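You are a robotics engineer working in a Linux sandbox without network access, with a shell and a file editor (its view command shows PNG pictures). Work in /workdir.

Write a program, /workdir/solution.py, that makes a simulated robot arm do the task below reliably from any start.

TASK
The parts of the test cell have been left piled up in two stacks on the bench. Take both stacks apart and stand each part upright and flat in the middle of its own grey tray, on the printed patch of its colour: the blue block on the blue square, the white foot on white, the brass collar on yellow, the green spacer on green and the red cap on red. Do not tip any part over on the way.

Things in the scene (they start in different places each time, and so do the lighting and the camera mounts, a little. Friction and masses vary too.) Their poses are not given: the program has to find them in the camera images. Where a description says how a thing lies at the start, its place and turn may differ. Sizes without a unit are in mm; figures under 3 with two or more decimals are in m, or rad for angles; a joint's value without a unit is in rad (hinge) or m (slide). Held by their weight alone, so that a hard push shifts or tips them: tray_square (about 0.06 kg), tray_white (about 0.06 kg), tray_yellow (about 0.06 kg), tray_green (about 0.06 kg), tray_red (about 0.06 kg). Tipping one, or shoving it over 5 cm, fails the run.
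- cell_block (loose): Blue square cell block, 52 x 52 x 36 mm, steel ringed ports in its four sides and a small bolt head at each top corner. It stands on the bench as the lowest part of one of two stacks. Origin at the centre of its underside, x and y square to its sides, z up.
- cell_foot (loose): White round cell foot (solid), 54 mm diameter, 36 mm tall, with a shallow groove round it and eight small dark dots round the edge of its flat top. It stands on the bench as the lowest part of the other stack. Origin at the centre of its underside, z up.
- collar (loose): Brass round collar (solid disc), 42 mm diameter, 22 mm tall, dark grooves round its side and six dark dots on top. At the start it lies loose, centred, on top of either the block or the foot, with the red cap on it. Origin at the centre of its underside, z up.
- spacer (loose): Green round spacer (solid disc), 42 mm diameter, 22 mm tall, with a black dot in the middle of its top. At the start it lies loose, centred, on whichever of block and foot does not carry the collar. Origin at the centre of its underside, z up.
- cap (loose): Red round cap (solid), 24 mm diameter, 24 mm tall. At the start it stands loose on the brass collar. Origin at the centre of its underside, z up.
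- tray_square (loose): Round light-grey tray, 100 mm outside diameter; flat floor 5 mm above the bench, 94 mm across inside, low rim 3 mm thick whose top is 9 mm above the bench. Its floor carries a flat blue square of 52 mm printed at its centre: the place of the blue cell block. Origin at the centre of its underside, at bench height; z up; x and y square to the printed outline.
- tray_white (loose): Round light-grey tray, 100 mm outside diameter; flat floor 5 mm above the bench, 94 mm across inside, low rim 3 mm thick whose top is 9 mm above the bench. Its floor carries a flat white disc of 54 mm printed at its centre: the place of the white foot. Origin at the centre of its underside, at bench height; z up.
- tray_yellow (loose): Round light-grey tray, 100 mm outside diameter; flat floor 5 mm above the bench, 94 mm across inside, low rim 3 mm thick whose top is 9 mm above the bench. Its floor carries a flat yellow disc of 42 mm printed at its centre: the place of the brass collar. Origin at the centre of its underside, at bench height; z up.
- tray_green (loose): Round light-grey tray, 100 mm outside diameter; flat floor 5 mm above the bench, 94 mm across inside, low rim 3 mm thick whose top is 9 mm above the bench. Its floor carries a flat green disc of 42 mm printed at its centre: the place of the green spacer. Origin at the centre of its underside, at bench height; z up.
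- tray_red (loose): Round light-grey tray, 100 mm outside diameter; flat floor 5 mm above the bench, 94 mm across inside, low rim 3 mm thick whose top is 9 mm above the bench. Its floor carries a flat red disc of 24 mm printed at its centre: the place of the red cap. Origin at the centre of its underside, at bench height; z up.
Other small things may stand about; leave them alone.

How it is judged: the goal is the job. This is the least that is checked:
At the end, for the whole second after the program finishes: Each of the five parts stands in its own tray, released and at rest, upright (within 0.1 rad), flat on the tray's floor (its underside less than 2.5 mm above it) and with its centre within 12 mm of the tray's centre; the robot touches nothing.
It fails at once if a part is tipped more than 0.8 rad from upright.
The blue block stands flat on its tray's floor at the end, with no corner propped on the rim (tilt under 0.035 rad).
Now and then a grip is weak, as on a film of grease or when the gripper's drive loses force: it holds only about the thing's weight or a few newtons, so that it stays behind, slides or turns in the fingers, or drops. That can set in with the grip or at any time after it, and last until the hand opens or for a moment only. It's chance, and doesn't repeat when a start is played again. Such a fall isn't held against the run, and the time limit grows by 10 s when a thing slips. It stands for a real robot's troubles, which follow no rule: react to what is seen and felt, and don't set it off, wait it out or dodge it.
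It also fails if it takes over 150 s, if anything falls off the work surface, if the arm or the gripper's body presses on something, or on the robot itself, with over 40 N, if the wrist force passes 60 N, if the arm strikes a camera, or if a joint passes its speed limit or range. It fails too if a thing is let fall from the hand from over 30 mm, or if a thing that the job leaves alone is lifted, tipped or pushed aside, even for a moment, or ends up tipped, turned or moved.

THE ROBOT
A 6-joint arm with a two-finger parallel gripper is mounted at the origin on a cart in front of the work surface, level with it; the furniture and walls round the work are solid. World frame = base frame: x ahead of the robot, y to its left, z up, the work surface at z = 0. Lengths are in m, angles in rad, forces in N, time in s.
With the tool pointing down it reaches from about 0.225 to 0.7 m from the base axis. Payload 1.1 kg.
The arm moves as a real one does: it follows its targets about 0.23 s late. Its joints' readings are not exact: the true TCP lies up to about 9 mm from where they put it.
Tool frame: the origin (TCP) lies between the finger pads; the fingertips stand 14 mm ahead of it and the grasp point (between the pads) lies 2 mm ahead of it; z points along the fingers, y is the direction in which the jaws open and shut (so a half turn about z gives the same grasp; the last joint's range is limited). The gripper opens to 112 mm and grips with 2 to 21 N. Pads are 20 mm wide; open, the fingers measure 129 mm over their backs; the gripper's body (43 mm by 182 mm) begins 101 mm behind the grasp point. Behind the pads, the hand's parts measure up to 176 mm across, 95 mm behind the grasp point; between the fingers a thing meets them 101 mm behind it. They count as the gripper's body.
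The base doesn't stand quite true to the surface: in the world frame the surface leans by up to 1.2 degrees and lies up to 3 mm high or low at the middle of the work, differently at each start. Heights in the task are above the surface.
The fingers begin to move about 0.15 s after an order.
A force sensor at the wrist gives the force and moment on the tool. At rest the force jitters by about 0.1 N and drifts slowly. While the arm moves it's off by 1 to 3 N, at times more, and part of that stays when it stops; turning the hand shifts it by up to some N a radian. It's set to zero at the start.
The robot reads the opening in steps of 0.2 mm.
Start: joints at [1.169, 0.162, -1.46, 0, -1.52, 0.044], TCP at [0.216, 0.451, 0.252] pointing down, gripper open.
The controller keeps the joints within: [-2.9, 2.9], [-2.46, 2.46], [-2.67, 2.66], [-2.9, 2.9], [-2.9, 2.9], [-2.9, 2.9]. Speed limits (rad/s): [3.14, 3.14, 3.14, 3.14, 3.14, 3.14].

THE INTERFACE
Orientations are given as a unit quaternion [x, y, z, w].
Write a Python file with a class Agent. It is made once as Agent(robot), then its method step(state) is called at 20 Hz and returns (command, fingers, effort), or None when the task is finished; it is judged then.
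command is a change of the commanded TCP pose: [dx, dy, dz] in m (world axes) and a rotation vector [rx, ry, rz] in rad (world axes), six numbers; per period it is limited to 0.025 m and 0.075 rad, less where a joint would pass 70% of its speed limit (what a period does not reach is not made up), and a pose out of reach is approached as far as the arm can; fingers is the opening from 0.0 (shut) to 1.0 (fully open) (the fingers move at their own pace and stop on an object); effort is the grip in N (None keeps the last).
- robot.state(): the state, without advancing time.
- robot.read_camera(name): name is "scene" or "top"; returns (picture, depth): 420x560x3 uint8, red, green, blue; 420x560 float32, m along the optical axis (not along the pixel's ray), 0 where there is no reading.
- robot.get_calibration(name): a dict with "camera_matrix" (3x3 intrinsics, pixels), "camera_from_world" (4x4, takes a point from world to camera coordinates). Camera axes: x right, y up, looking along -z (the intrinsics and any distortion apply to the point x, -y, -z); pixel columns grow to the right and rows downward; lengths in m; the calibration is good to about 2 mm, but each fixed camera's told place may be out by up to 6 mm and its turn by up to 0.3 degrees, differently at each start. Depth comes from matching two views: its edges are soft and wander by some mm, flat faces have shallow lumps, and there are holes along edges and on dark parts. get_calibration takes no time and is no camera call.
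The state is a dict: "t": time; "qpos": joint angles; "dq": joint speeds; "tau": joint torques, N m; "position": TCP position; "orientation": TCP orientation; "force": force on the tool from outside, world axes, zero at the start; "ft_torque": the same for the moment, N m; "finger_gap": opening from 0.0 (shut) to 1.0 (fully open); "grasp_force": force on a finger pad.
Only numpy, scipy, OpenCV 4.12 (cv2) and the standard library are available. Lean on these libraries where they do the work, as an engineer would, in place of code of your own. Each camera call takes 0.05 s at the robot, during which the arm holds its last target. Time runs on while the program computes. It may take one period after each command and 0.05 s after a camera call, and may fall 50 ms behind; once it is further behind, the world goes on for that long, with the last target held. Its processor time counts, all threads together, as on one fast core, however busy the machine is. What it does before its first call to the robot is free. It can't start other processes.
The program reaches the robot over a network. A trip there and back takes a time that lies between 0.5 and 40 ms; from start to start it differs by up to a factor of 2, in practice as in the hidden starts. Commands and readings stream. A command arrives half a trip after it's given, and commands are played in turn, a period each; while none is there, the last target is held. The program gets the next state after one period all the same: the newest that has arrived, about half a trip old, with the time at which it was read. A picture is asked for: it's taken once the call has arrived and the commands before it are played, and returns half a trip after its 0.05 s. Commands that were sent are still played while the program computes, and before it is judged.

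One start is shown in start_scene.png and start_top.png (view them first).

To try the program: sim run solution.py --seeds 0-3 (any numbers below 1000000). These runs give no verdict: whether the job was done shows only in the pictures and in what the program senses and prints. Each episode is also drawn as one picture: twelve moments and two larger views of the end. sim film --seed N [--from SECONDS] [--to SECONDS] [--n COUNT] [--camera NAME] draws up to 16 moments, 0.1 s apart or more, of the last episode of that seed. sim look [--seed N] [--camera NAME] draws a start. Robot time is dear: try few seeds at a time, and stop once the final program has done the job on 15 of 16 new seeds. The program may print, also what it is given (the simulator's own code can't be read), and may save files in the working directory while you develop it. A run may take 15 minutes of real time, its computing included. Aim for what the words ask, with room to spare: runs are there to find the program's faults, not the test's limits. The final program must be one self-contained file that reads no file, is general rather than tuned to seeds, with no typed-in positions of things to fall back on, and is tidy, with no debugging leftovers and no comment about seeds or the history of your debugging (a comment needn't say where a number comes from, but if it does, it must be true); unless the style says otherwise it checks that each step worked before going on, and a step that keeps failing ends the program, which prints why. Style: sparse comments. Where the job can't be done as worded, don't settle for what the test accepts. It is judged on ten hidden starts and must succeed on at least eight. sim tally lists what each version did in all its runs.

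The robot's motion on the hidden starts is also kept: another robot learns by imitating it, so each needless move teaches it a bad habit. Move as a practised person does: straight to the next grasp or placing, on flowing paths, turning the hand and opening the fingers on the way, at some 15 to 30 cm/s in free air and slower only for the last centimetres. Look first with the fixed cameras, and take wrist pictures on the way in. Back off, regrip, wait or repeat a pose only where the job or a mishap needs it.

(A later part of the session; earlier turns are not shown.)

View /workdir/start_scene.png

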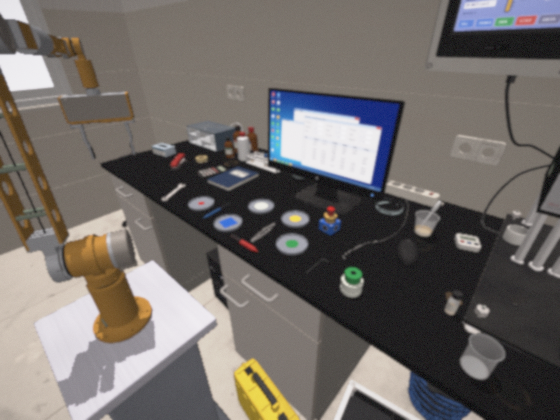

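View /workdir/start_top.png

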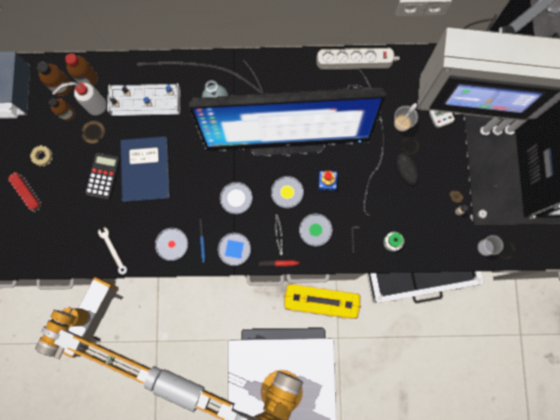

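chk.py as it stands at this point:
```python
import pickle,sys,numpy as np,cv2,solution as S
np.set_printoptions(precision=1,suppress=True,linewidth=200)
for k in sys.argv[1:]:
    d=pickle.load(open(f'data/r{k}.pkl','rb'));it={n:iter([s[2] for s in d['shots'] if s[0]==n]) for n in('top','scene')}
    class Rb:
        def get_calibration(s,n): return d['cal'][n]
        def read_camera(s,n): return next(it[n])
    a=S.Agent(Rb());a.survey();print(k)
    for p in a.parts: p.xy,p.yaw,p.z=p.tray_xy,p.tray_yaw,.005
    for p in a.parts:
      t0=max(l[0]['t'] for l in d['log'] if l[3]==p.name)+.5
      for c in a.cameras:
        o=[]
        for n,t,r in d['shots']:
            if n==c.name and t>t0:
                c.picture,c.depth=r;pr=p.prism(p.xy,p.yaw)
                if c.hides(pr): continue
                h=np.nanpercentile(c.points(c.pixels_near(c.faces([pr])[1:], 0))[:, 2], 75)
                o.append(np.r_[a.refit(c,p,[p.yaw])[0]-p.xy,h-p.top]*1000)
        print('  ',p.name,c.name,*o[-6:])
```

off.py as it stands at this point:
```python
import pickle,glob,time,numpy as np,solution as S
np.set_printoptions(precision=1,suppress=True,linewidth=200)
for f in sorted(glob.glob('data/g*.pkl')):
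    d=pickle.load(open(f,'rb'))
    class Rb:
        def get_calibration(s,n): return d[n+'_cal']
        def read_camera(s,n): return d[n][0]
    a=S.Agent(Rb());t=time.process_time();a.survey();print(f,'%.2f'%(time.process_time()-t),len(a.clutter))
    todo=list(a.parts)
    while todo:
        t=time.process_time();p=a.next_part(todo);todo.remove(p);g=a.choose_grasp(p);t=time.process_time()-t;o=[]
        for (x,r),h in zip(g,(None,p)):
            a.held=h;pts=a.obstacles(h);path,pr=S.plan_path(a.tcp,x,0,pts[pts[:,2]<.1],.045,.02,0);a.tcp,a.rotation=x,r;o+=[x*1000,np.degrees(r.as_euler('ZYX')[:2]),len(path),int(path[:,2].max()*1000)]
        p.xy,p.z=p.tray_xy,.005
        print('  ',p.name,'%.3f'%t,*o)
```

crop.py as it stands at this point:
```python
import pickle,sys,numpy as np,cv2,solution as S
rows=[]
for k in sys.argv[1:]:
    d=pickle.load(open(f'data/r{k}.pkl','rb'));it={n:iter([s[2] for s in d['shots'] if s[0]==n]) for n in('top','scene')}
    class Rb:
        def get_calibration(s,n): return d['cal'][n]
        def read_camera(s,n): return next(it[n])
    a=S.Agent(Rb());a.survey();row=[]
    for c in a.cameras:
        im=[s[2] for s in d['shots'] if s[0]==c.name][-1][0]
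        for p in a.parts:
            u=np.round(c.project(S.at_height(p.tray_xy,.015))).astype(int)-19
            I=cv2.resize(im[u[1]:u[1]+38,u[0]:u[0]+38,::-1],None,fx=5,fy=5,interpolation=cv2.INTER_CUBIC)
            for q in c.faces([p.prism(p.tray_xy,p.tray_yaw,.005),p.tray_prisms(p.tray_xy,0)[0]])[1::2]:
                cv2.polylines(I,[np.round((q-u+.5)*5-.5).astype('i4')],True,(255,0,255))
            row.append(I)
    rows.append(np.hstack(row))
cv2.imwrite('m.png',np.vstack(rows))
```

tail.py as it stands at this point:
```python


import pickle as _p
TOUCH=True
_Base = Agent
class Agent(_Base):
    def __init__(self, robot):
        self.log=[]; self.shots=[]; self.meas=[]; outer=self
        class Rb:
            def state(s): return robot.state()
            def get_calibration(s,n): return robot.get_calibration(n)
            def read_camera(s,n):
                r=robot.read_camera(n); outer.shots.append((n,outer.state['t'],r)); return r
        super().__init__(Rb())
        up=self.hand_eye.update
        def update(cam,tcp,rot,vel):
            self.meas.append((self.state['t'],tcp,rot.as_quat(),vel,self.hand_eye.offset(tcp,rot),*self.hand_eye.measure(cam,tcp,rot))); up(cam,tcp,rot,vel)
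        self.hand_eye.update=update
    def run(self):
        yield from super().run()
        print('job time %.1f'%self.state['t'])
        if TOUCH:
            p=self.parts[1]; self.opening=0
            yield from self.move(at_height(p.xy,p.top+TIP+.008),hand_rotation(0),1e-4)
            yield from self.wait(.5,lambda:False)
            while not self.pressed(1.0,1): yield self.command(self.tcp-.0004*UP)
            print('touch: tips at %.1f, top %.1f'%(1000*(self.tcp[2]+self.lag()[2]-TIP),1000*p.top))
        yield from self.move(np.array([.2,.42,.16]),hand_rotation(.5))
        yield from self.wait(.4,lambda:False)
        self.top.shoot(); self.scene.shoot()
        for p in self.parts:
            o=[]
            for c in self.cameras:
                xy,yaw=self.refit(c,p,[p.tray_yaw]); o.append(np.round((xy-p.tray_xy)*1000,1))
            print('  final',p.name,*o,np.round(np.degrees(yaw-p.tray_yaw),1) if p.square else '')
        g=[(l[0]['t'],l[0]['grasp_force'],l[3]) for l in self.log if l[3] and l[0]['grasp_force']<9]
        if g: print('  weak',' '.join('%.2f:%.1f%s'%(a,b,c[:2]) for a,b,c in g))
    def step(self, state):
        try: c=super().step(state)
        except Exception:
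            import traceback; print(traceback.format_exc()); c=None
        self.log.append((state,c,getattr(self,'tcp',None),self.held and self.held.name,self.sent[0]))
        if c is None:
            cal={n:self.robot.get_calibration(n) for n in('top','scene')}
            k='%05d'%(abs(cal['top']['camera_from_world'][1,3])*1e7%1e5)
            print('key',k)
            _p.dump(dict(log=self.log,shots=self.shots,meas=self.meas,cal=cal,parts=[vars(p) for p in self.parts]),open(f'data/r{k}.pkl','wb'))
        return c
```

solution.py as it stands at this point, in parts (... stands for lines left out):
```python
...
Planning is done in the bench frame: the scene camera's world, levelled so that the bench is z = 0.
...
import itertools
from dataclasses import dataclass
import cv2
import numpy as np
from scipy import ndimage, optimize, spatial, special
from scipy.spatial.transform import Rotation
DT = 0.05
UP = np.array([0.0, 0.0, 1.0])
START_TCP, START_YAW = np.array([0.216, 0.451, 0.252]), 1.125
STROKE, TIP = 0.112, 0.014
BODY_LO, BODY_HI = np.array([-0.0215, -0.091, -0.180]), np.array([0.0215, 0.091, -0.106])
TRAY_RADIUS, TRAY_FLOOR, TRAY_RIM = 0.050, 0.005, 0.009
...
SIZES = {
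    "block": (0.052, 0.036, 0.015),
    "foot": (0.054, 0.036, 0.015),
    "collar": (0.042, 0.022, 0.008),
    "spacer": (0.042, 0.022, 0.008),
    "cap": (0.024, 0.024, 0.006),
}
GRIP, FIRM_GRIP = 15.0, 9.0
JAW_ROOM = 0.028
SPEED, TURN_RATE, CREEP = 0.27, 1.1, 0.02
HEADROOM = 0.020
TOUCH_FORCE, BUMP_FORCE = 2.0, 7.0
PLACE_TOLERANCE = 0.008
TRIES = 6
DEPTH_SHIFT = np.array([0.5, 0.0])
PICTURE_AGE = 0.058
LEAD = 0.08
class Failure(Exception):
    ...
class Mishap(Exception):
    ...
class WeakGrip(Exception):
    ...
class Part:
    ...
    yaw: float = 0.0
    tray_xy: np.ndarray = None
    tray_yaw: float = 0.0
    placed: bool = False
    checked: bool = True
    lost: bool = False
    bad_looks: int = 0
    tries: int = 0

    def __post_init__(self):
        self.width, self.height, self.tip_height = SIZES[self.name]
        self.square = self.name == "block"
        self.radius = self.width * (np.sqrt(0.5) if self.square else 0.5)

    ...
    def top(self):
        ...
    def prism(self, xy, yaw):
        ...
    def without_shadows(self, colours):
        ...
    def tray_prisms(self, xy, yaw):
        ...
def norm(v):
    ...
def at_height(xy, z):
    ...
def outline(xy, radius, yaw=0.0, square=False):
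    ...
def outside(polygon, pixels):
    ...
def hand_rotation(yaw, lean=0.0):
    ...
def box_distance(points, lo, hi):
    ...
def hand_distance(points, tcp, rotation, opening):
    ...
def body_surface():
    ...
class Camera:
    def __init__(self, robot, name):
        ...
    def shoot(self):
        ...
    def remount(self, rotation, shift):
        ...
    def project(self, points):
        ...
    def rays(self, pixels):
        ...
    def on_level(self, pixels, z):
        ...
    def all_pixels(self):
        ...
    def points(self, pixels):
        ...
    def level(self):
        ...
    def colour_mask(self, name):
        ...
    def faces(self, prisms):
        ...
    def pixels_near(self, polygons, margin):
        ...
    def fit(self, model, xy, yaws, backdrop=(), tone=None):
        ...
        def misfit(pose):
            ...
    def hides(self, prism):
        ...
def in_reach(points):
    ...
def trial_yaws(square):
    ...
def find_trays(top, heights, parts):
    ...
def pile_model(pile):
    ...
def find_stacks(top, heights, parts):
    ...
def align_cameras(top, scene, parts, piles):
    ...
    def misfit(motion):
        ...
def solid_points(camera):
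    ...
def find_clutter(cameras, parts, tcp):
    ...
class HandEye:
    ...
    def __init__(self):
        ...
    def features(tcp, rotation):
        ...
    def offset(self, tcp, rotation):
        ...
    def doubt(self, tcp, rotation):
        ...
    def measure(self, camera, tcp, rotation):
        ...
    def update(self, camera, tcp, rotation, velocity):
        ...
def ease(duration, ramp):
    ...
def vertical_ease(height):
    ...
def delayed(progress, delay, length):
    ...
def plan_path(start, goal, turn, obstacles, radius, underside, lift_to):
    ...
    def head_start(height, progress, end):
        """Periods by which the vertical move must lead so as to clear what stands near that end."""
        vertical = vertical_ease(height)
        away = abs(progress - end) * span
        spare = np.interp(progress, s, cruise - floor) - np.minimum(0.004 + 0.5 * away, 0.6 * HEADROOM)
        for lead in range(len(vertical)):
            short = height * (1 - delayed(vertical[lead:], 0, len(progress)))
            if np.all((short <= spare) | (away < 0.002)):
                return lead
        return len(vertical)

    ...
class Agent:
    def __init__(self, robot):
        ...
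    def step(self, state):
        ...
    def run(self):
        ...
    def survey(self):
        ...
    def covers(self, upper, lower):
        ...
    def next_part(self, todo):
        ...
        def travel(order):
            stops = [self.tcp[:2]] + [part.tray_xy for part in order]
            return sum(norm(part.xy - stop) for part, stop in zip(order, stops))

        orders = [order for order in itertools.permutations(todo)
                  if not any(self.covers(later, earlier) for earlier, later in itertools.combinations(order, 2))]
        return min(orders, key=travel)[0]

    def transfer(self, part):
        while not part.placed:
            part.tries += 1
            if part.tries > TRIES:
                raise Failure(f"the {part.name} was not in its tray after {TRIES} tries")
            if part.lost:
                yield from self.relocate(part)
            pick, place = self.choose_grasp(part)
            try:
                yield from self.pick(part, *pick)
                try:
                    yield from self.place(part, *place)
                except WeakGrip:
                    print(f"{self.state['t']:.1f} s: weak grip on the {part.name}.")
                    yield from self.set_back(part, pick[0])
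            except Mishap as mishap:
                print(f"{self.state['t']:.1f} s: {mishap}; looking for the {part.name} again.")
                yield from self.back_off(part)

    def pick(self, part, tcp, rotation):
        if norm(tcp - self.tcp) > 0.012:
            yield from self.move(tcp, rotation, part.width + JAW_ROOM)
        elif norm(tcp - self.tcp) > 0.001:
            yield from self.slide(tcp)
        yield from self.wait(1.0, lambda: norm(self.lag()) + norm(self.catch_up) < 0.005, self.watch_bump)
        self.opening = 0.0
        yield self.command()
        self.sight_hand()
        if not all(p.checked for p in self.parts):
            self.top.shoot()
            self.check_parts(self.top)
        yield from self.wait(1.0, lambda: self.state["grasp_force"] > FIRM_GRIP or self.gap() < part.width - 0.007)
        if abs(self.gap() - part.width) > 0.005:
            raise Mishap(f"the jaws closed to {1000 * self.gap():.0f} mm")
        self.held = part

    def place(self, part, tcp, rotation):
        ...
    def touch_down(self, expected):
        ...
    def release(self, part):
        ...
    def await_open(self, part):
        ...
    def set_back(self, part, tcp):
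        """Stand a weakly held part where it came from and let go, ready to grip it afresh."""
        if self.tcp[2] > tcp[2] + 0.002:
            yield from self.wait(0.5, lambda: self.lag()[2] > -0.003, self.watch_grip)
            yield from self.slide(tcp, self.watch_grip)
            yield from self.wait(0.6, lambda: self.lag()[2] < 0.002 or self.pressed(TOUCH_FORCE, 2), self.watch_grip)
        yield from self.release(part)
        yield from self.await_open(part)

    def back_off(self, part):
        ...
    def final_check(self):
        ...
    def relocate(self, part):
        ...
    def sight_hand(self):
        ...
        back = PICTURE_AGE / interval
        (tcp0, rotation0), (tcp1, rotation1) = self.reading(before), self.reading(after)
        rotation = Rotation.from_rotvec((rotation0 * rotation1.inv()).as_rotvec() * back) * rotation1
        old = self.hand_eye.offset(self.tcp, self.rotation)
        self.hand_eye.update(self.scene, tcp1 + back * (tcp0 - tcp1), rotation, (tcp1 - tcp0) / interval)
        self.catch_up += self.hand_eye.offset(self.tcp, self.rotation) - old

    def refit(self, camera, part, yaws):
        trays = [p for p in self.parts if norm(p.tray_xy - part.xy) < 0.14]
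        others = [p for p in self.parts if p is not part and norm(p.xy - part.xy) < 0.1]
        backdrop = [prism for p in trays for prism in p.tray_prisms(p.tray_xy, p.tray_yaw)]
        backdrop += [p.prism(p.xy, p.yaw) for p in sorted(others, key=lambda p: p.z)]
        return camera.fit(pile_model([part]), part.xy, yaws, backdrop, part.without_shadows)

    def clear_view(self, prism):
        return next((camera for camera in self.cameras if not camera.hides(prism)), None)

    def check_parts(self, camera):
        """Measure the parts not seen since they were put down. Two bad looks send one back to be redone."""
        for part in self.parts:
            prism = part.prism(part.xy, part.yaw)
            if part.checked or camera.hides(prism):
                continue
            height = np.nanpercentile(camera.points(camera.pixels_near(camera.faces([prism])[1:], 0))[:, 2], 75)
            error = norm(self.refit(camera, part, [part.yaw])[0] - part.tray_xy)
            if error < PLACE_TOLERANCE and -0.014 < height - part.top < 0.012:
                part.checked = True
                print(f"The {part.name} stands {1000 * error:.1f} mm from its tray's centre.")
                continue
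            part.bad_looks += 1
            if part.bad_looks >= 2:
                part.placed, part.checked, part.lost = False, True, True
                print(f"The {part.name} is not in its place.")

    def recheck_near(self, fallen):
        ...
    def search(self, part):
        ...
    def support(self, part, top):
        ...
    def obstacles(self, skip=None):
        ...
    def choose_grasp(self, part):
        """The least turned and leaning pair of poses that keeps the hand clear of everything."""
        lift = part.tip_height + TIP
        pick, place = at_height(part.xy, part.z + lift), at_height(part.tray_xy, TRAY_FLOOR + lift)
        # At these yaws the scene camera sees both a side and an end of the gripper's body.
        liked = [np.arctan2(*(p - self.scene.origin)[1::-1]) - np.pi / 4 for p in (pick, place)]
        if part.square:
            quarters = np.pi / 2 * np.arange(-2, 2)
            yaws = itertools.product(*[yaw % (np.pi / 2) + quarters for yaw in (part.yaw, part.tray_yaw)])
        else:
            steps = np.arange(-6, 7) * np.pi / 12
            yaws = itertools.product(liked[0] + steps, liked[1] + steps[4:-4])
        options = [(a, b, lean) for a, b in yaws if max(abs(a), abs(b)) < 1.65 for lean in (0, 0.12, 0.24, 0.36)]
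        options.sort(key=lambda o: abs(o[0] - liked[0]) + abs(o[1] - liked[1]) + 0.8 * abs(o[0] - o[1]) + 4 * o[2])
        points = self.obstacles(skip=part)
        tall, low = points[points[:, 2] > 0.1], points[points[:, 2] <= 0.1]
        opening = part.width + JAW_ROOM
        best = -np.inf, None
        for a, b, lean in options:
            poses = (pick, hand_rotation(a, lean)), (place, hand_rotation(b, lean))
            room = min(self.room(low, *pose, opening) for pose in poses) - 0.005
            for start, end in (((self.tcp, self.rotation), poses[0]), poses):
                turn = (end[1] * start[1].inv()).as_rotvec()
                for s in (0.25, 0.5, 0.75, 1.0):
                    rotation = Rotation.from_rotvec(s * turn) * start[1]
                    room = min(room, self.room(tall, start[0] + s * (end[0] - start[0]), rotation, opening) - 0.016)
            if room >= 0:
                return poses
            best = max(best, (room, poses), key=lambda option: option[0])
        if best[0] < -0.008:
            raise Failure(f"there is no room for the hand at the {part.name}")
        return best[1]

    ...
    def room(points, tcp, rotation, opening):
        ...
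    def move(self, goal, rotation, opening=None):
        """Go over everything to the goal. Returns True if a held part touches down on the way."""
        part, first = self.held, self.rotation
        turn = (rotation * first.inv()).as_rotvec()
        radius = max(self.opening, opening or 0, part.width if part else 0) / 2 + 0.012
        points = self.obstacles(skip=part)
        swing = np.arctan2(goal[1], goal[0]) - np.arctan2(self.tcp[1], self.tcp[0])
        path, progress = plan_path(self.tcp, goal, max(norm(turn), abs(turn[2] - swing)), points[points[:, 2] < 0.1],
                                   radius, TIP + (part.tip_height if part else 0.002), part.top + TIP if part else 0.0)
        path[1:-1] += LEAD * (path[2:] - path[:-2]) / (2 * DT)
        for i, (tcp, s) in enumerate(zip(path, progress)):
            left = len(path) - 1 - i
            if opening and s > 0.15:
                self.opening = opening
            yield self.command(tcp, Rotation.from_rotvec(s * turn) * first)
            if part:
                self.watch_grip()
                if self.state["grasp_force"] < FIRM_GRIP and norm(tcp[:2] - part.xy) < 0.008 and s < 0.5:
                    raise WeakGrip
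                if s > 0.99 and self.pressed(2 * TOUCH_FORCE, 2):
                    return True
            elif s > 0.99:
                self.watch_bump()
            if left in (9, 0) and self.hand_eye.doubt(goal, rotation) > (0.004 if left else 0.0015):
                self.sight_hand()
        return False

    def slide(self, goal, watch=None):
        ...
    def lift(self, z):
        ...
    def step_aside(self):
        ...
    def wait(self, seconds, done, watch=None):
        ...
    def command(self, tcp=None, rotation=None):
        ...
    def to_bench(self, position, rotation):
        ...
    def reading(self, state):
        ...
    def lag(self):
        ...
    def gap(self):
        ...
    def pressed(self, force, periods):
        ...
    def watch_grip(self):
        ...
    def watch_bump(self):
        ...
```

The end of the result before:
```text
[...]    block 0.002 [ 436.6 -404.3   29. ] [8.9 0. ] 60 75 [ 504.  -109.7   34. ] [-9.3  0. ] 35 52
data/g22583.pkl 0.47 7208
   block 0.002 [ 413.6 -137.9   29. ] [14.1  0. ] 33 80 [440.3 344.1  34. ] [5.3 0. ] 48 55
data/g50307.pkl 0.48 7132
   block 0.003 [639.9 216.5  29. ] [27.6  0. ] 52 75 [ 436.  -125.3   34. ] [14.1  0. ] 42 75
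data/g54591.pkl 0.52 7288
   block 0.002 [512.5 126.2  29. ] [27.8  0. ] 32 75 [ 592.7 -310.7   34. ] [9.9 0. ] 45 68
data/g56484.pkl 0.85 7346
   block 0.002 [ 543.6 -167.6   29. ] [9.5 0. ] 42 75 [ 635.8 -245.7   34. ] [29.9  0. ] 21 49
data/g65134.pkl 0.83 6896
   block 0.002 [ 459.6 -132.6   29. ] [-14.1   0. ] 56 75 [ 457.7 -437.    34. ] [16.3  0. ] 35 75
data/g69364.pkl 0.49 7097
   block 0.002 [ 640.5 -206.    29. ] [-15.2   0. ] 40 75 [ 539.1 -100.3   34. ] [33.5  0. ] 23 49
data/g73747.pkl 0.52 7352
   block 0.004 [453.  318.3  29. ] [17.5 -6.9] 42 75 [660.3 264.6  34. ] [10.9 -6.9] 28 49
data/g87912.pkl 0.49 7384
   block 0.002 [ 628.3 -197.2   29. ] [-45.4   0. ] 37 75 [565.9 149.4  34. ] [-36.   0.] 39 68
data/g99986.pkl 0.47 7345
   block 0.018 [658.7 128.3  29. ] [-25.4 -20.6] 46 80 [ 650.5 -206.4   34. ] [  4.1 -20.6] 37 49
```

```bash
cd /workdir; python3 - <<'E'
s=open('solution.py').read()
def rep(a,b):
    global s
    assert s.count(a)==1,a
    s=s.replace(a,b)
rep("""    def refit(self, camera, part, yaws):
""","""    def refit(self, camera, part, yaws):
        if part.name == "foot" and camera is self.scene:
            # Seen from the side, white in shadow looks like the tray, so the foot's wall is matched in depth.
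            wall = camera.points(camera.pixels_near(camera.faces([part.prism(part.xy, 0.0)]), 3))
            wall = wall[(abs(wall[:, 2] - part.z - 0.018) < 0.009) & (norm(wall[:, :2] - part.xy) < 0.045), :2]
            if len(wall) > 15:
                return optimize.least_squares(lambda xy: norm(wall - xy) - part.radius, part.xy,
                                              loss="cauchy", f_scale=0.002).x, 0.0
""")
rep("""        options.sort(key=lambda o: abs(o[0] - liked[0]) + abs(o[1] - liked[1]) + 0.8 * abs(o[0] - o[1]) + 4 * o[2])
""","""        now = self.rotation.as_euler("ZYX")[0]

        def effort(option):
            a, b, lean = option
            return abs(a - liked[0]) + abs(b - liked[1]) + 0.45 * (abs(a - now) + abs(a - b)) + 4 * lean

""")
rep("for a, b, lean in options:","for a, b, lean in sorted(options, key=effort):")
rep("0.45 * (abs(a - now) + abs(a - b))","(2.0 if part.square else 0.4) * (abs(a - now) + abs(a - b))")
rep("""            return abs(a - liked[0]) + abs(b - liked[1]) + (2.0 if part.square else 0.4) * (abs(a - now) + abs(a - b)) + 4 * lean
""","""            turning = (abs(a - now) + abs(a - b)) * (1.5 if part.square else 0.4)
            return turning + abs(a - liked[0]) + abs(b - liked[1]) + 4 * lean
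""")
open('solution.py','w').write(s)
t=open('tail.py').read()
t=t.replace("TOUCH=True","TOUCH=True\nDROP=False").replace("        self.log.append(","""        if DROP and c is not None:
            h=self.held
            if h and h.name not in self.dropped:
                f=norm(self.tcp[:2]-h.xy)/norm(h.tray_xy-h.xy)
                if f>self.when[h.name]: self.dropped.add(h.name); self.n=(3,h.width); print('  drop',h.name,'%.1f s f=%.2f z=%.0f'%(state['t'],f,self.tcp[2]*1000))
            if self.n[0]: self.n=(self.n[0]-1,self.n[1]); c=(c[0],(self.n[1]+.006)/STROKE,c[2])
        self.log.append(""").replace("outer=self","outer=self; self.dropped=set(); self.n=(0,0); self.when={n:np.random.uniform(.1,1) for n in SIZES}")
open('tail.py','w').write(t)
E
python3 chk.py 06275 69364 12898 56484 | grep foot;  python3 off.py | grep block; cat solution.py tail.py | sed 's/DROP=False/DROP=True/' > dev.py; sim run dev.py --seeds 5-7
```

```text
   foot top [-0.5 -1.1  0.1] [-0.3 -0.9  0.7] [-0.3 -0.9  4.2]
   foot scene [1.2 0.1 0.3] [1.1 0.1 0. ] [1.3 0.4 0.1] [1.  0.7 0.4] [ 1.   1.6 -0. ]
   foot top [2.1 2.2 3.9]
   foot scene [ 4.6  4.1 -0.3] [4.  3.7 0.1] [ 2.8  4.6 -0.8]
   foot top [ 3.1 -3.1 -1.1] [ 3.1 -3.1 -0.9] [ 3.1 -3.   1.4]
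   foot scene [ 4.7 -1.7  0.6] [ 4.6 -3.  -1.2] [ 4.6 -1.8 -0.8] [ 5.1 -3.  -1.2] [ 4.7 -1.8 -0.6]
   foot top [ 1.8 -1.7  1.6]
   foot scene [3.2 2.  1.1] [-0.9  3.9 -0.5] [4.6 3.3 2. ]
   block 0.002 [ 468.5 -162.7   29. ] [-47.3   0. ] 33 75 [ 602.5 -136.4   34. ] [-25.   0.] 23 49
   block 0.002 [608.  -37.3  29. ] [-49.2   0. ] 29 80 [ 484.9 -427.    34. ] [-18.5   0. ] 42 80
   block 0.003 [608.   95.6  29. ] [30.7  0. ] 29 75 [ 471.6 -338.1   34. ] [39.8  0. ] 46 97
   block 0.002 [448.9 150.7  29. ] [40.1  0. ] 41 75 [ 537.9 -444.8   34. ] [29.2  0. ] 57 49
   block 0.003 [461.6 174.1  29. ] [-3.9  0. ] 42 75 [ 604. -236.   34.] [-44.4   0. ] 45 49
   block 0.002 [580.1 198.4  29. ] [49.2  0. ] 30 75 [480. 119.  34.] [13.2  0. ] 22 49
   block 0.002 [ 436.6 -404.3   29. ] [8.9 0. ] 60 75 [ 504.  -109.7   34. ] [-9.3  0. ] 35 52
   block 0.002 [ 413.6 -137.9   29. ] [14.1  0. ] 33 80 [440.3 344.1  34. ] [5.3 0. ] 48 55
   block 0.003 [639.9 216.5  29. ] [27.6  0. ] 52 75 [ 436.  -125.3   34. ] [14.1  0. ] 42 75
   block 0.002 [512.5 126.2  29. ] [27.8  0. ] 32 75 [ 592.7 -310.7   34. ] [9.9 0. ] 45 68
   block 0.002 [ 543.6 -167.6   29. ] [9.5 0. ] 42 75 [ 635.8 -245.7   34. ] [29.9  0. ] 21 49
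   block 0.002 [ 459.6 -132.6   29. ] [-14.1   0. ] 56 75 [ 457.7 -437.    34. ] [16.3  0. ] 35 75
   block 0.002 [ 640.5 -206.    29. ] [-15.2   0. ] 40 75 [ 539.1 -100.3   34. ] [33.5  0. ] 23 49
   block 0.004 [453.  318.3  29. ] [17.5 -6.9] 42 75 [660.3 264.6  34. ] [10.9 -6.9] 28 49
   block 0.002 [ 628.3 -197.2   29. ] [-45.4   0. ] 37 75 [565.9 149.4  34. ] [-36.   0.] 39 68
   block 0.012 [658.7 128.3  29. ] [-25.4 -20.6] 46 80 [ 650.5 -206.4   34. ] [  4.1 -20.6] 37 49
seed 5: stopped at 62.21 s: the program stopped with an error, or used up its computing time (62.21 s, 0.7 s of it while the program computed)
  peaks (forces smoothed over 0.04 s; joint_speed as a share of its limit): {'wrist_N': 10.88, 'joint_speed': 0.33}
  printed:
    Traceback (most recent call last):
      File "/workdir/dev.py", line 925, in step
        _p.dump(dict(log=self.log,shots=self.shots,meas=self.meas,cal=cal,parts=[vars(p) for p in self.parts]),open(f'data/r{k}.pkl','wb'))
        ~~~~~~~^^^^^^^^^^^^^^^^^^^^^^^^^^^^^^^^^^^^^^^^^^^^^^^^^^^^^^^^^^^^^^^^^^^^^^^^^^^^^^^^^^^^^^^^^^^^^^^^^^^^^^^^^^^^^^^^^^^^^^^^^^^^
    OSError: [Errno 27] File too large
      drop spacer 6.3 s f=0.92 z=70
    6.9 s: the part slipped out of the jaws; looking for the spacer again.
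    The spacer stands 1.2 mm from its tray's centre.
      drop cap 15.1 s f=0.45 z=95
    15.6 s: the part slipped out of the jaws; looking for the cap again.
      drop collar 25.1 s f=0.30 z=76
    25.6 s: the part slipped out of the jaws; looking for the collar again.
    The cap stands 0.6 mm from its tray's centre.
    The collar stands 1.5 mm from its tray's centre.
      drop block 34.4 s f=0.38 z=59
    34.9 s: the part slipped out of the jaws; looking for the block again.
    40.5 s: weak grip on the block.
    The block stands 2.0 mm from its tray's centre.
      drop foot 50.1 s f=0.55 z=90
    50.6 s: the part slipped out of the jaws; looking for the foot again.
    The block stands 7.2 mm from its tray's centre.
    The foot stands 2.9 mm from its tray's centre.
    Done: all five parts stand in their trays.
    job time 56.9
    touch: tips at 39.9, top 41.0
      final block [6.5 3.2] [7.4 3.6] 3.3
      final foot [1.8 0.4] [0.  1.1] 
      final collar [-0.8 -1.4] [ 1.3 -0.7] 
      final spacer [0.8 0.9] [ 0.7 -0.6] 
      final cap [-0.  -0.6] [-0.5 -2.1] 
      weak 6.58:0.0sp 6.63:0.0sp 6.68:0.0sp 6.73:0.0sp 6.78:0.0sp 6.83:0.0sp 15.33:5.9ca 15.38:0.0ca 15.43:0.0ca 15.48:0.0ca 15.53:0.0ca 15.58:0.0ca 25.35:7.8co 25.40:0.0co 25.45:0.0co 25.50:0.0co 25.55:0.0co 25.60:0.0co 34.55:3.6bl 34.60:0.0bl 34.65:0.0bl 34.70:0.0bl 34.75:0.0bl 34.80:0.0bl 40.50:8.1bl 40.55:7.3bl 40.60:7.2bl 40.65:7.2bl 40.70:7.2bl 40.75:7.2bl 40.80:7.2bl 40.85:7.2bl 40.90:7.2bl 40.95:7.2bl 41.00:7.2bl 41.05:7.2bl 41.10:7.2bl 41.15:7.2bl 41.20:7.2bl 41.25:7.2bl 41.30:7.2bl 41.35:7.2bl 41.40:7.2bl 41.45:7.2bl 41.50:7.2bl 41.55:7.2bl 41.60:7.2bl 41.65:7.2bl 41.70:7.2bl 41.75:7.2bl 50.26:6.1fo 50.31:0.0fo 50.36:1.6fo 50.41:0.0fo 50.46:0.0fo 50.51:0.0fo
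    key 19906
seed 6: stopped at 59.63 s: the program stopped with an error, or used up its computing time (59.63 s, 0.93 s of it while the program computed)
  peaks (forces smoothed over 0.04 s; joint_speed as a share of its limit): {'wrist_N': 16.26, 'joint_speed': 0.28}
  printed:
    Traceback (most recent call last):
      File "/workdir/dev.py", line 925, in step
        _p.dump(dict(log=self.log,shots=self.shots,meas=self.meas,cal=cal,parts=[vars(p) for p in self.parts]),open(f'data/r{k}.pkl','wb'))
        ~~~~~~~^^^^^^^^^^^^^^^^^^^^^^^^^^^^^^^^^^^^^^^^^^^^^^^^^^^^^^^^^^^^^^^^^^^^^^^^^^^^^^^^^^^^^^^^^^^^^^^^^^^^^^^^^^^^^^^^^^^^^^^^^^^^
    OSError: [Errno 27] File too large
      drop spacer 5.0 s f=0.92 z=54
    5.6 s: the part slipped out of the jaws; looking for the spacer again.
    The spacer stands 1.9 mm from its tray's centre.
      drop block 14.2 s f=0.62 z=59
    14.7 s: the part slipped out of the jaws; looking for the block again.
    The block stands 1.0 mm from its tray's centre.
      drop cap 23.4 s f=0.22 z=99
    23.9 s: the part slipped out of the jaws; looking for the cap again.
    The cap stands 3.9 mm from its tray's centre.
      drop collar 33.7 s f=0.71 z=72
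    34.2 s: the part slipped out of the jaws; looking for the collar again.
    The collar stands 0.8 mm from its tray's centre.
      drop foot 44.5 s f=0.14 z=70
    45.0 s: the part slipped out of the jaws; looking for the foot again.
    The collar stands 3.7 mm from its tray's centre.
    The foot stands 0.6 mm from its tray's centre.
    Done: all five parts stand in their trays.
    job time 52.1
    touch: tips at 39.7, top 41.0
      final block [1.  0.3] [0.7 0.6] -4.1
      final foot [-1.3 -4.6] [ 0.4 -1. ] 
      final collar [ 2.1 -1.2] [ 3.3 -1.5] 
      final spacer [-1.3 -1.4] [-0.4 -1.5] 
      final cap [ 3.7 -1.7] [ 4.9 -1.4] 
      weak 5.28:0.0sp 5.33:0.0sp 5.38:0.0sp 5.43:0.0sp 5.48:0.0sp 5.53:0.0sp 5.58:0.0sp 14.43:4.1bl 14.48:0.0bl 14.53:0.0bl 14.58:0.0bl 14.63:0.0bl 14.68:0.0bl 23.60:6.4ca 23.65:0.0ca 23.70:0.0ca 23.75:0.0ca 23.80:0.0ca 23.85:0.0ca 33.86:7.7co 33.91:0.0co 33.96:0.0co 34.01:0.0co 34.06:0.0co 34.11:0.0co 44.74:5.9fo 44.79:0.0fo 44.84:0.0fo 44.89:0.0fo 44.94:0.0fo 44.99:0.0fo
    key 13672
seed 7: stopped at 65.83 s: the program stopped with an error, or used up its computing time (65.83 s, 0.62 s of it while the program computed)
  peaks (forces smoothed over 0.04 s; joint_speed as a share of its limit): {'wrist_N': 8.62, 'joint_speed': 0.25}
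  printed:
    Traceback (most recent call last):
      File "/workdir/dev.py", line 925, in step
        _p.dump(dict(log=self.log,shots=self.shots,meas=self.meas,cal=cal,parts=[vars(p) for p in self.parts]),open(f'data/r{k}.pkl','wb'))
        ~~~~~~~^^^^^^^^^^^^^^^^^^^^^^^^^^^^^^^^^^^^^^^^^^^^^^^^^^^^^^^^^^^^^^^^^^^^^^^^^^^^^^^^^^^^^^^^^^^^^^^^^^^^^^^^^^^^^^^^^^^^^^^^^^^^
    OSError: [Errno 27] File too large
      drop spacer 5.0 s f=0.60 z=63
    5.5 s: the part slipped out of the jaws; looking for the spacer again.
    The spacer stands 1.2 mm from its tray's centre.
      drop cap 14.6 s f=0.24 z=92
    15.1 s: the part slipped out of the jaws; looking for the cap again.
    18.7 s: the jaws closed to 11 mm; looking for the cap again.
    The cap stands 1.9 mm from its tray's centre.
      drop foot 31.9 s f=0.48 z=59
    32.4 s: the part slipped out of the jaws; looking for the foot again.
    The cap stands 2.3 mm from its tray's centre.
    The foot stands 1.4 mm from its tray's centre.
      drop collar 42.9 s f=0.91 z=54
    43.4 s: the part slipped out of the jaws; looking for the collar again.
    The collar stands 4.1 mm from its tray's centre.
      drop block 52.0 s f=0.16 z=61
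    52.5 s: the part slipped out of the jaws; looking for the block again.
    The block stands 2.4 mm from its tray's centre.
    Done: all five parts stand in their trays.
    job time 59.1
    touch: tips at 39.9, top 41.0
      final block [ 0.6 -1.6] [ 1.8 -2.1] -1.1
      final foot [ 1.2 -0.5] [3.6 1.9] 
      final collar [4.  0.9] [7.4 2.9] 
      final spacer [1.1 0.6] [3.4 0.8] 
      final cap [ 0.4 -1.7] [ 0.2 -2.3] 
      weak 5.25:0.0sp 5.30:0.0sp 5.35:0.0sp 5.40:0.0sp 5.45:0.0sp 5.50:0.0sp 14.75:0.0ca 14.80:0.0ca 14.85:0.0ca 14.90:0.0ca 14.95:0.0ca 15.00:0.0ca 32.05:0.0fo 32.10:0.0fo 32.15:0.0fo 32.20:0.0fo 32.25:0.0fo 32.30:0.0fo 43.07:0.0co 43.12:0.0co 43.17:0.0co 43.22:0.0co 43.27:0.0co 43.32:0.0co 52.23:0.0bl 52.28:0.0bl 52.33:0.0bl 52.38:0.0bl 52.43:0.0bl 52.48:0.0bl
    key 22169
seed 5 drawn, picture: /workdir/pics/film_31_5.png
seed 6 drawn, picture: /workdir/pics/film_31_6.png
seed 7 drawn, picture: /workdir/pics/film_31_7.png
3 run
```

```bash
cd /workdir; sim film --seed 7 --from 14.6 --to 23 --n 12
```

View /workdir/pics/film_31_7.png

```text
picture: /workdir/pics/part_0_7.png
```

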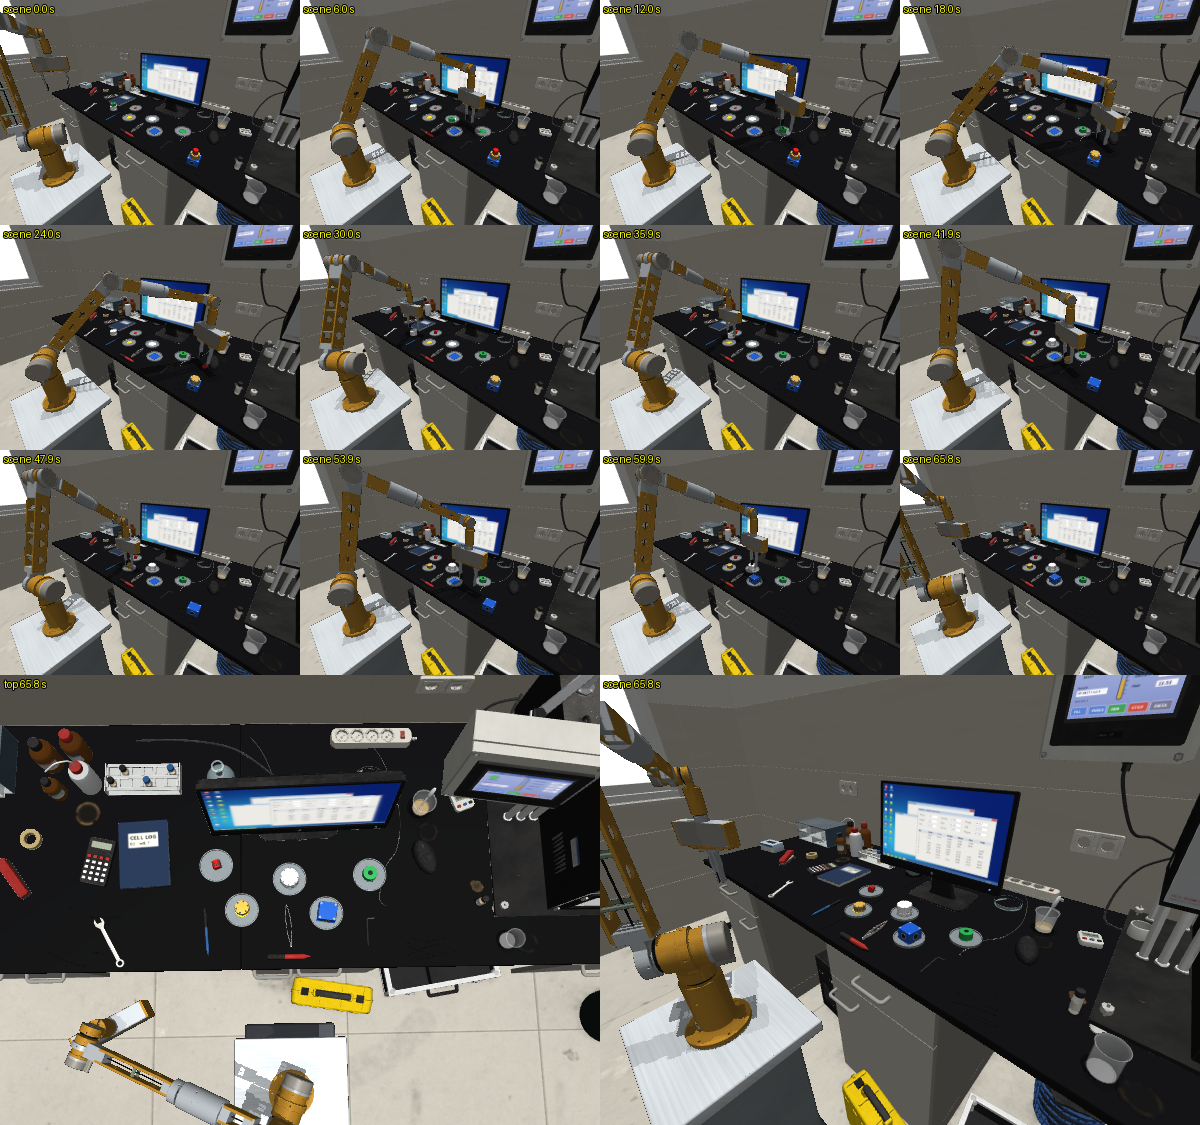

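```bash
cd /workdir; python3 - <<'E'
s=open('solution.py').read()
def rep(a,b):
    global s
    assert s.count(a)==1,a
    s=s.replace(a,b)
def between(a,b,new):
    global s
    i=s.index(a);j=s.index(b,i);s=s[:i]+new+s[j:]
between("    def transfer(self, part):","        yield from self.wait(1.0, lambda: norm(self.lag()) +","""    def transfer(self, part):
        while not part.placed:
            if part.lost:
                yield from self.relocate(part)
            pick, place = self.choose_grasp(part)
            try:
                yield from self.move(*pick, part.width + JAW_ROOM)
                while not part.placed:
                    yield from self.grip(part)
                    try:
                        yield from self.place(part, *place)
                    except WeakGrip:
                        self.count_mishap(part, "the grip is weak")
                        yield from self.set_back(part, pick[0])
            except Mishap as mishap:
                yield from self.back_off(part)
                self.count_mishap(part, mishap)

    def count_mishap(self, part, what):
        part.mishaps += 1
        print(f"{self.state['t']:.1f} s, {part.name}: {what}.")
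        if part.mishaps > MAX_MISHAPS:
            raise Failure(f"moving the {part.name} has gone wrong {part.mishaps} times")

    def grip(self, part):
""")
rep("    tries: int = 0","    mishaps: int = 0")
rep("TRIES = 6","MAX_MISHAPS = 6")
rep("""        yield from self.wait(1.0, lambda: self.state["grasp_force"] > FIRM_GRIP or self.gap() < part.width - 0.007)
""","""        yield from self.wait(1.2, lambda: self.gap() < part.width + 0.002)
        yield from self.wait(0.2, lambda: self.state["grasp_force"] > FIRM_GRIP)
""")
rep("""self.pressed(TOUCH_FORCE, 2), self.watch_grip)
        yield from self.release(part)
        yield from self.await_open(part)
""","""self.pressed(TOUCH_FORCE, 2), self.watch_grip)
        yield from self.release(part)
        yield from self.await_open(part)
        yield self.command(tcp)
""")
rep("""            if part.bad_looks >= 2:
                part.placed, part.checked, part.lost = False, True, True
                print(f"The {part.name} is not in its place.")
""","""            if part.bad_looks >= 2 and camera is self.top:
                part.placed, part.checked, part.lost = False, True, True
                self.count_mishap(part, "it is not in its place")
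""")
rep("Two bad looks send one back to be redone.","One that keeps looking wrong is redone.")
rep("            elif s > 0.99:","            elif opening and s > 0.99:")
rep("away = abs(progress - end) * span","away = abs(progress - end) * max(span, radius * turn)")
open('solution.py','w').write(s)
t=open('tail.py').read()
t=t.replace("shots=self.shots,","shots=self.shots[:2]+self.shots[-12:],").replace("TOUCH=True","TOUCH=False")
open('tail.py','w').write(t)
open('tail2.py','w').write(t+'''
def _run(self):
    self.survey(); p=self.parts[4]; self.parts[3].placed=True
    yield from self.move(at_height(p.xy,p.z+.021),hand_rotation(0,.78),.052)
    yield from self.grip(p)
    yield from self.move(at_height(p.tray_xy,.13),hand_rotation(0,.78))
    self.held=None
    yield from self.move(at_height(p.tray_xy,.06),hand_rotation(0,-.75))
    yield from self.slide(at_height(p.tray_xy+[-.006,0],.025)); yield from self.wait(.5,lambda:False)
    self.opening=.05; yield from self.wait(.5,lambda:False); yield from self.lift(.13)
    yield from self.move(np.array([.25,-.35,.2]),hand_rotation(-.5))
    yield from self.wait(.4,lambda:False)
    self.top.shoot(); self.scene.shoot()
Agent.run=_run
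''')
E
cat solution.py tail2.py > dev.py; mkdir -p up; cp data/r06275.pkl data/r69364.pkl data/r12898.pkl data/r56484.pkl data/r22583.pkl data/r99986.pkl up/; sim run dev.py --seeds 5,11,12; python3 crop.py 19906 73747 03654
```

View /workdir/m.png

```text
seed 5: ran (14.77 s, 0.48 s of it while the program computed)
  peaks (forces smoothed over 0.04 s; joint_speed as a share of its limit): {'wrist_N': 1.17, 'joint_speed': 0.39}
  printed:
    key 19906
seed 11: ran (14.26 s, 0.46 s of it while the program computed)
  peaks (forces smoothed over 0.04 s; joint_speed as a share of its limit): {'wrist_N': 1.31, 'joint_speed': 0.63}
  printed:
    key 73747
seed 12: ran (6.1 s, 0.47 s of it while the program computed)
  peaks (forces smoothed over 0.04 s; joint_speed as a share of its limit): {'wrist_N': 1.01, 'joint_speed': 0.39}
  printed:
    Traceback (most recent call last):
      File "/workdir/dev.py", line 914, in step
        try: c=super().step(state)
               ~~~~~~~~~~~~^^^^^^^
      File "/workdir/dev.py", line 475, in step
        return next(self.script, None)
      File "/workdir/dev.py", line 935, in _run
        yield from self.move(at_height(p.tray_xy,.13),hand_rotation(0,.78))
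      File "/workdir/dev.py", line 801, in move
        raise WeakGrip
    program.WeakGrip
    
    key 03654
seed 5 drawn, picture: /workdir/pics/film_34_5.png
seed 11 drawn, picture: /workdir/pics/film_34_11.png
seed 12 drawn, picture: /workdir/pics/film_34_12.png
3 run
Traceback (most recent call last):
  File "/workdir/crop.py", line 14, in <module>
    for q in c.faces([p.prism(p.tray_xy,p.tray_yaw,.005),p.tray_prisms(p.tray_xy,0)[0]])[1::2]:
                      ~~~~~~~^^^^^^^^^^^^^^^^^^^^^^^^^^^
TypeError: Part.prism() takes 3 positional arguments but 4 were given
```

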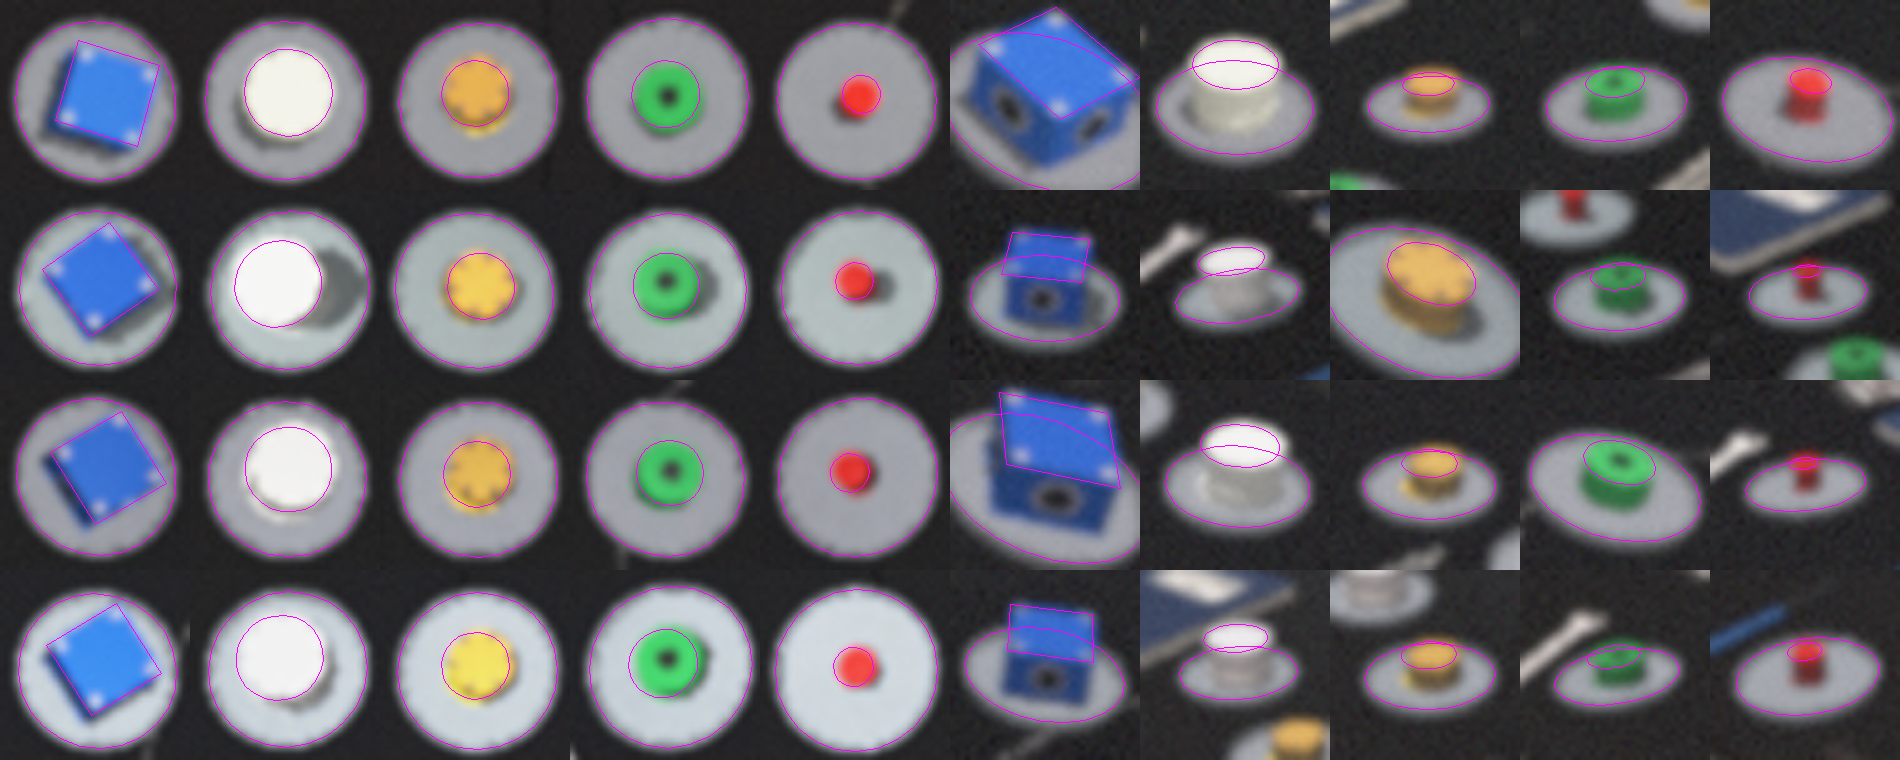

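```bash
cd /workdir; cat > sq.py <<'E'
import pickle,sys,numpy as np,cv2,solution as S,glob
ims=[]
for f in ['data/r19906.pkl','data/r73747.pkl']+glob.glob('up/*.pkl'):
    d=pickle.load(open(f,'rb'));it={n:iter([s[2] for s in d['shots'] if s[0]==n]) for n in('top','scene')}
    class Rb:
        def get_calibration(s,n): return d['cal'][n]
        def read_camera(s,n): return next(it[n])
    a=S.Agent(Rb());a.survey();p=a.parts[4];p.xy,p.z=p.tray_xy,.005;c=a.top;o=[]
    t0=max(l[0]['t'] for l in d['log'] if l[3]==p.name)+.5
    for n,t,r in d['shots']:
        if n=='top' and t>t0:
            c.picture,c.depth=r;pr=p.prism(p.xy,0)
            if c.hides(pr): continue
            px=c.pixels_near(c.faces([pr]),4);col=c.picture[px[:,1],px[:,0]].astype(float);w=np.maximum(col[:,0]-col[:,1:].max(1)-15,0)
            z=px@[1,1j];z=z-np.average(z,weights=w);o.append('%.3f/%.3f'%(abs((w*z**4).sum())/(w*abs(z)**4).sum(),abs((w*z**2).sum())/(w*abs(z)**2).sum()))
            u=px.mean(0).astype(int)-12;I=cv2.resize(c.picture[u[1]:u[1]+25,u[0]:u[0]+25,::-1],None,fx=8,fy=8,interpolation=cv2.INTER_CUBIC)
    ims.append(I);print(f,o)
cv2.imwrite('m.png',np.hstack(ims))
E
python3 sq.py
```

View /workdir/m.png

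```text
data/r19906.pkl ['0.093/0.448']
data/r73747.pkl ['0.181/0.505']
up/r06275.pkl ['0.040/0.053', '0.040/0.055', '0.039/0.054', '0.038/0.055', '0.037/0.054']
up/r99986.pkl ['0.045/0.082', '0.043/0.082', '0.046/0.084', '0.046/0.082']
up/r56484.pkl ['0.027/0.040', '0.029/0.041', '0.027/0.039', '0.036/0.036', '0.030/0.041']
up/r22583.pkl ['0.041/0.087', '0.042/0.087', '0.043/0.090', '0.041/0.090', '0.038/0.086']
up/r12898.pkl ['0.094/0.107']
up/r69364.pkl ['0.007/0.087', '0.009/0.090', '0.009/0.091', '0.006/0.088', '0.008/0.090']
```

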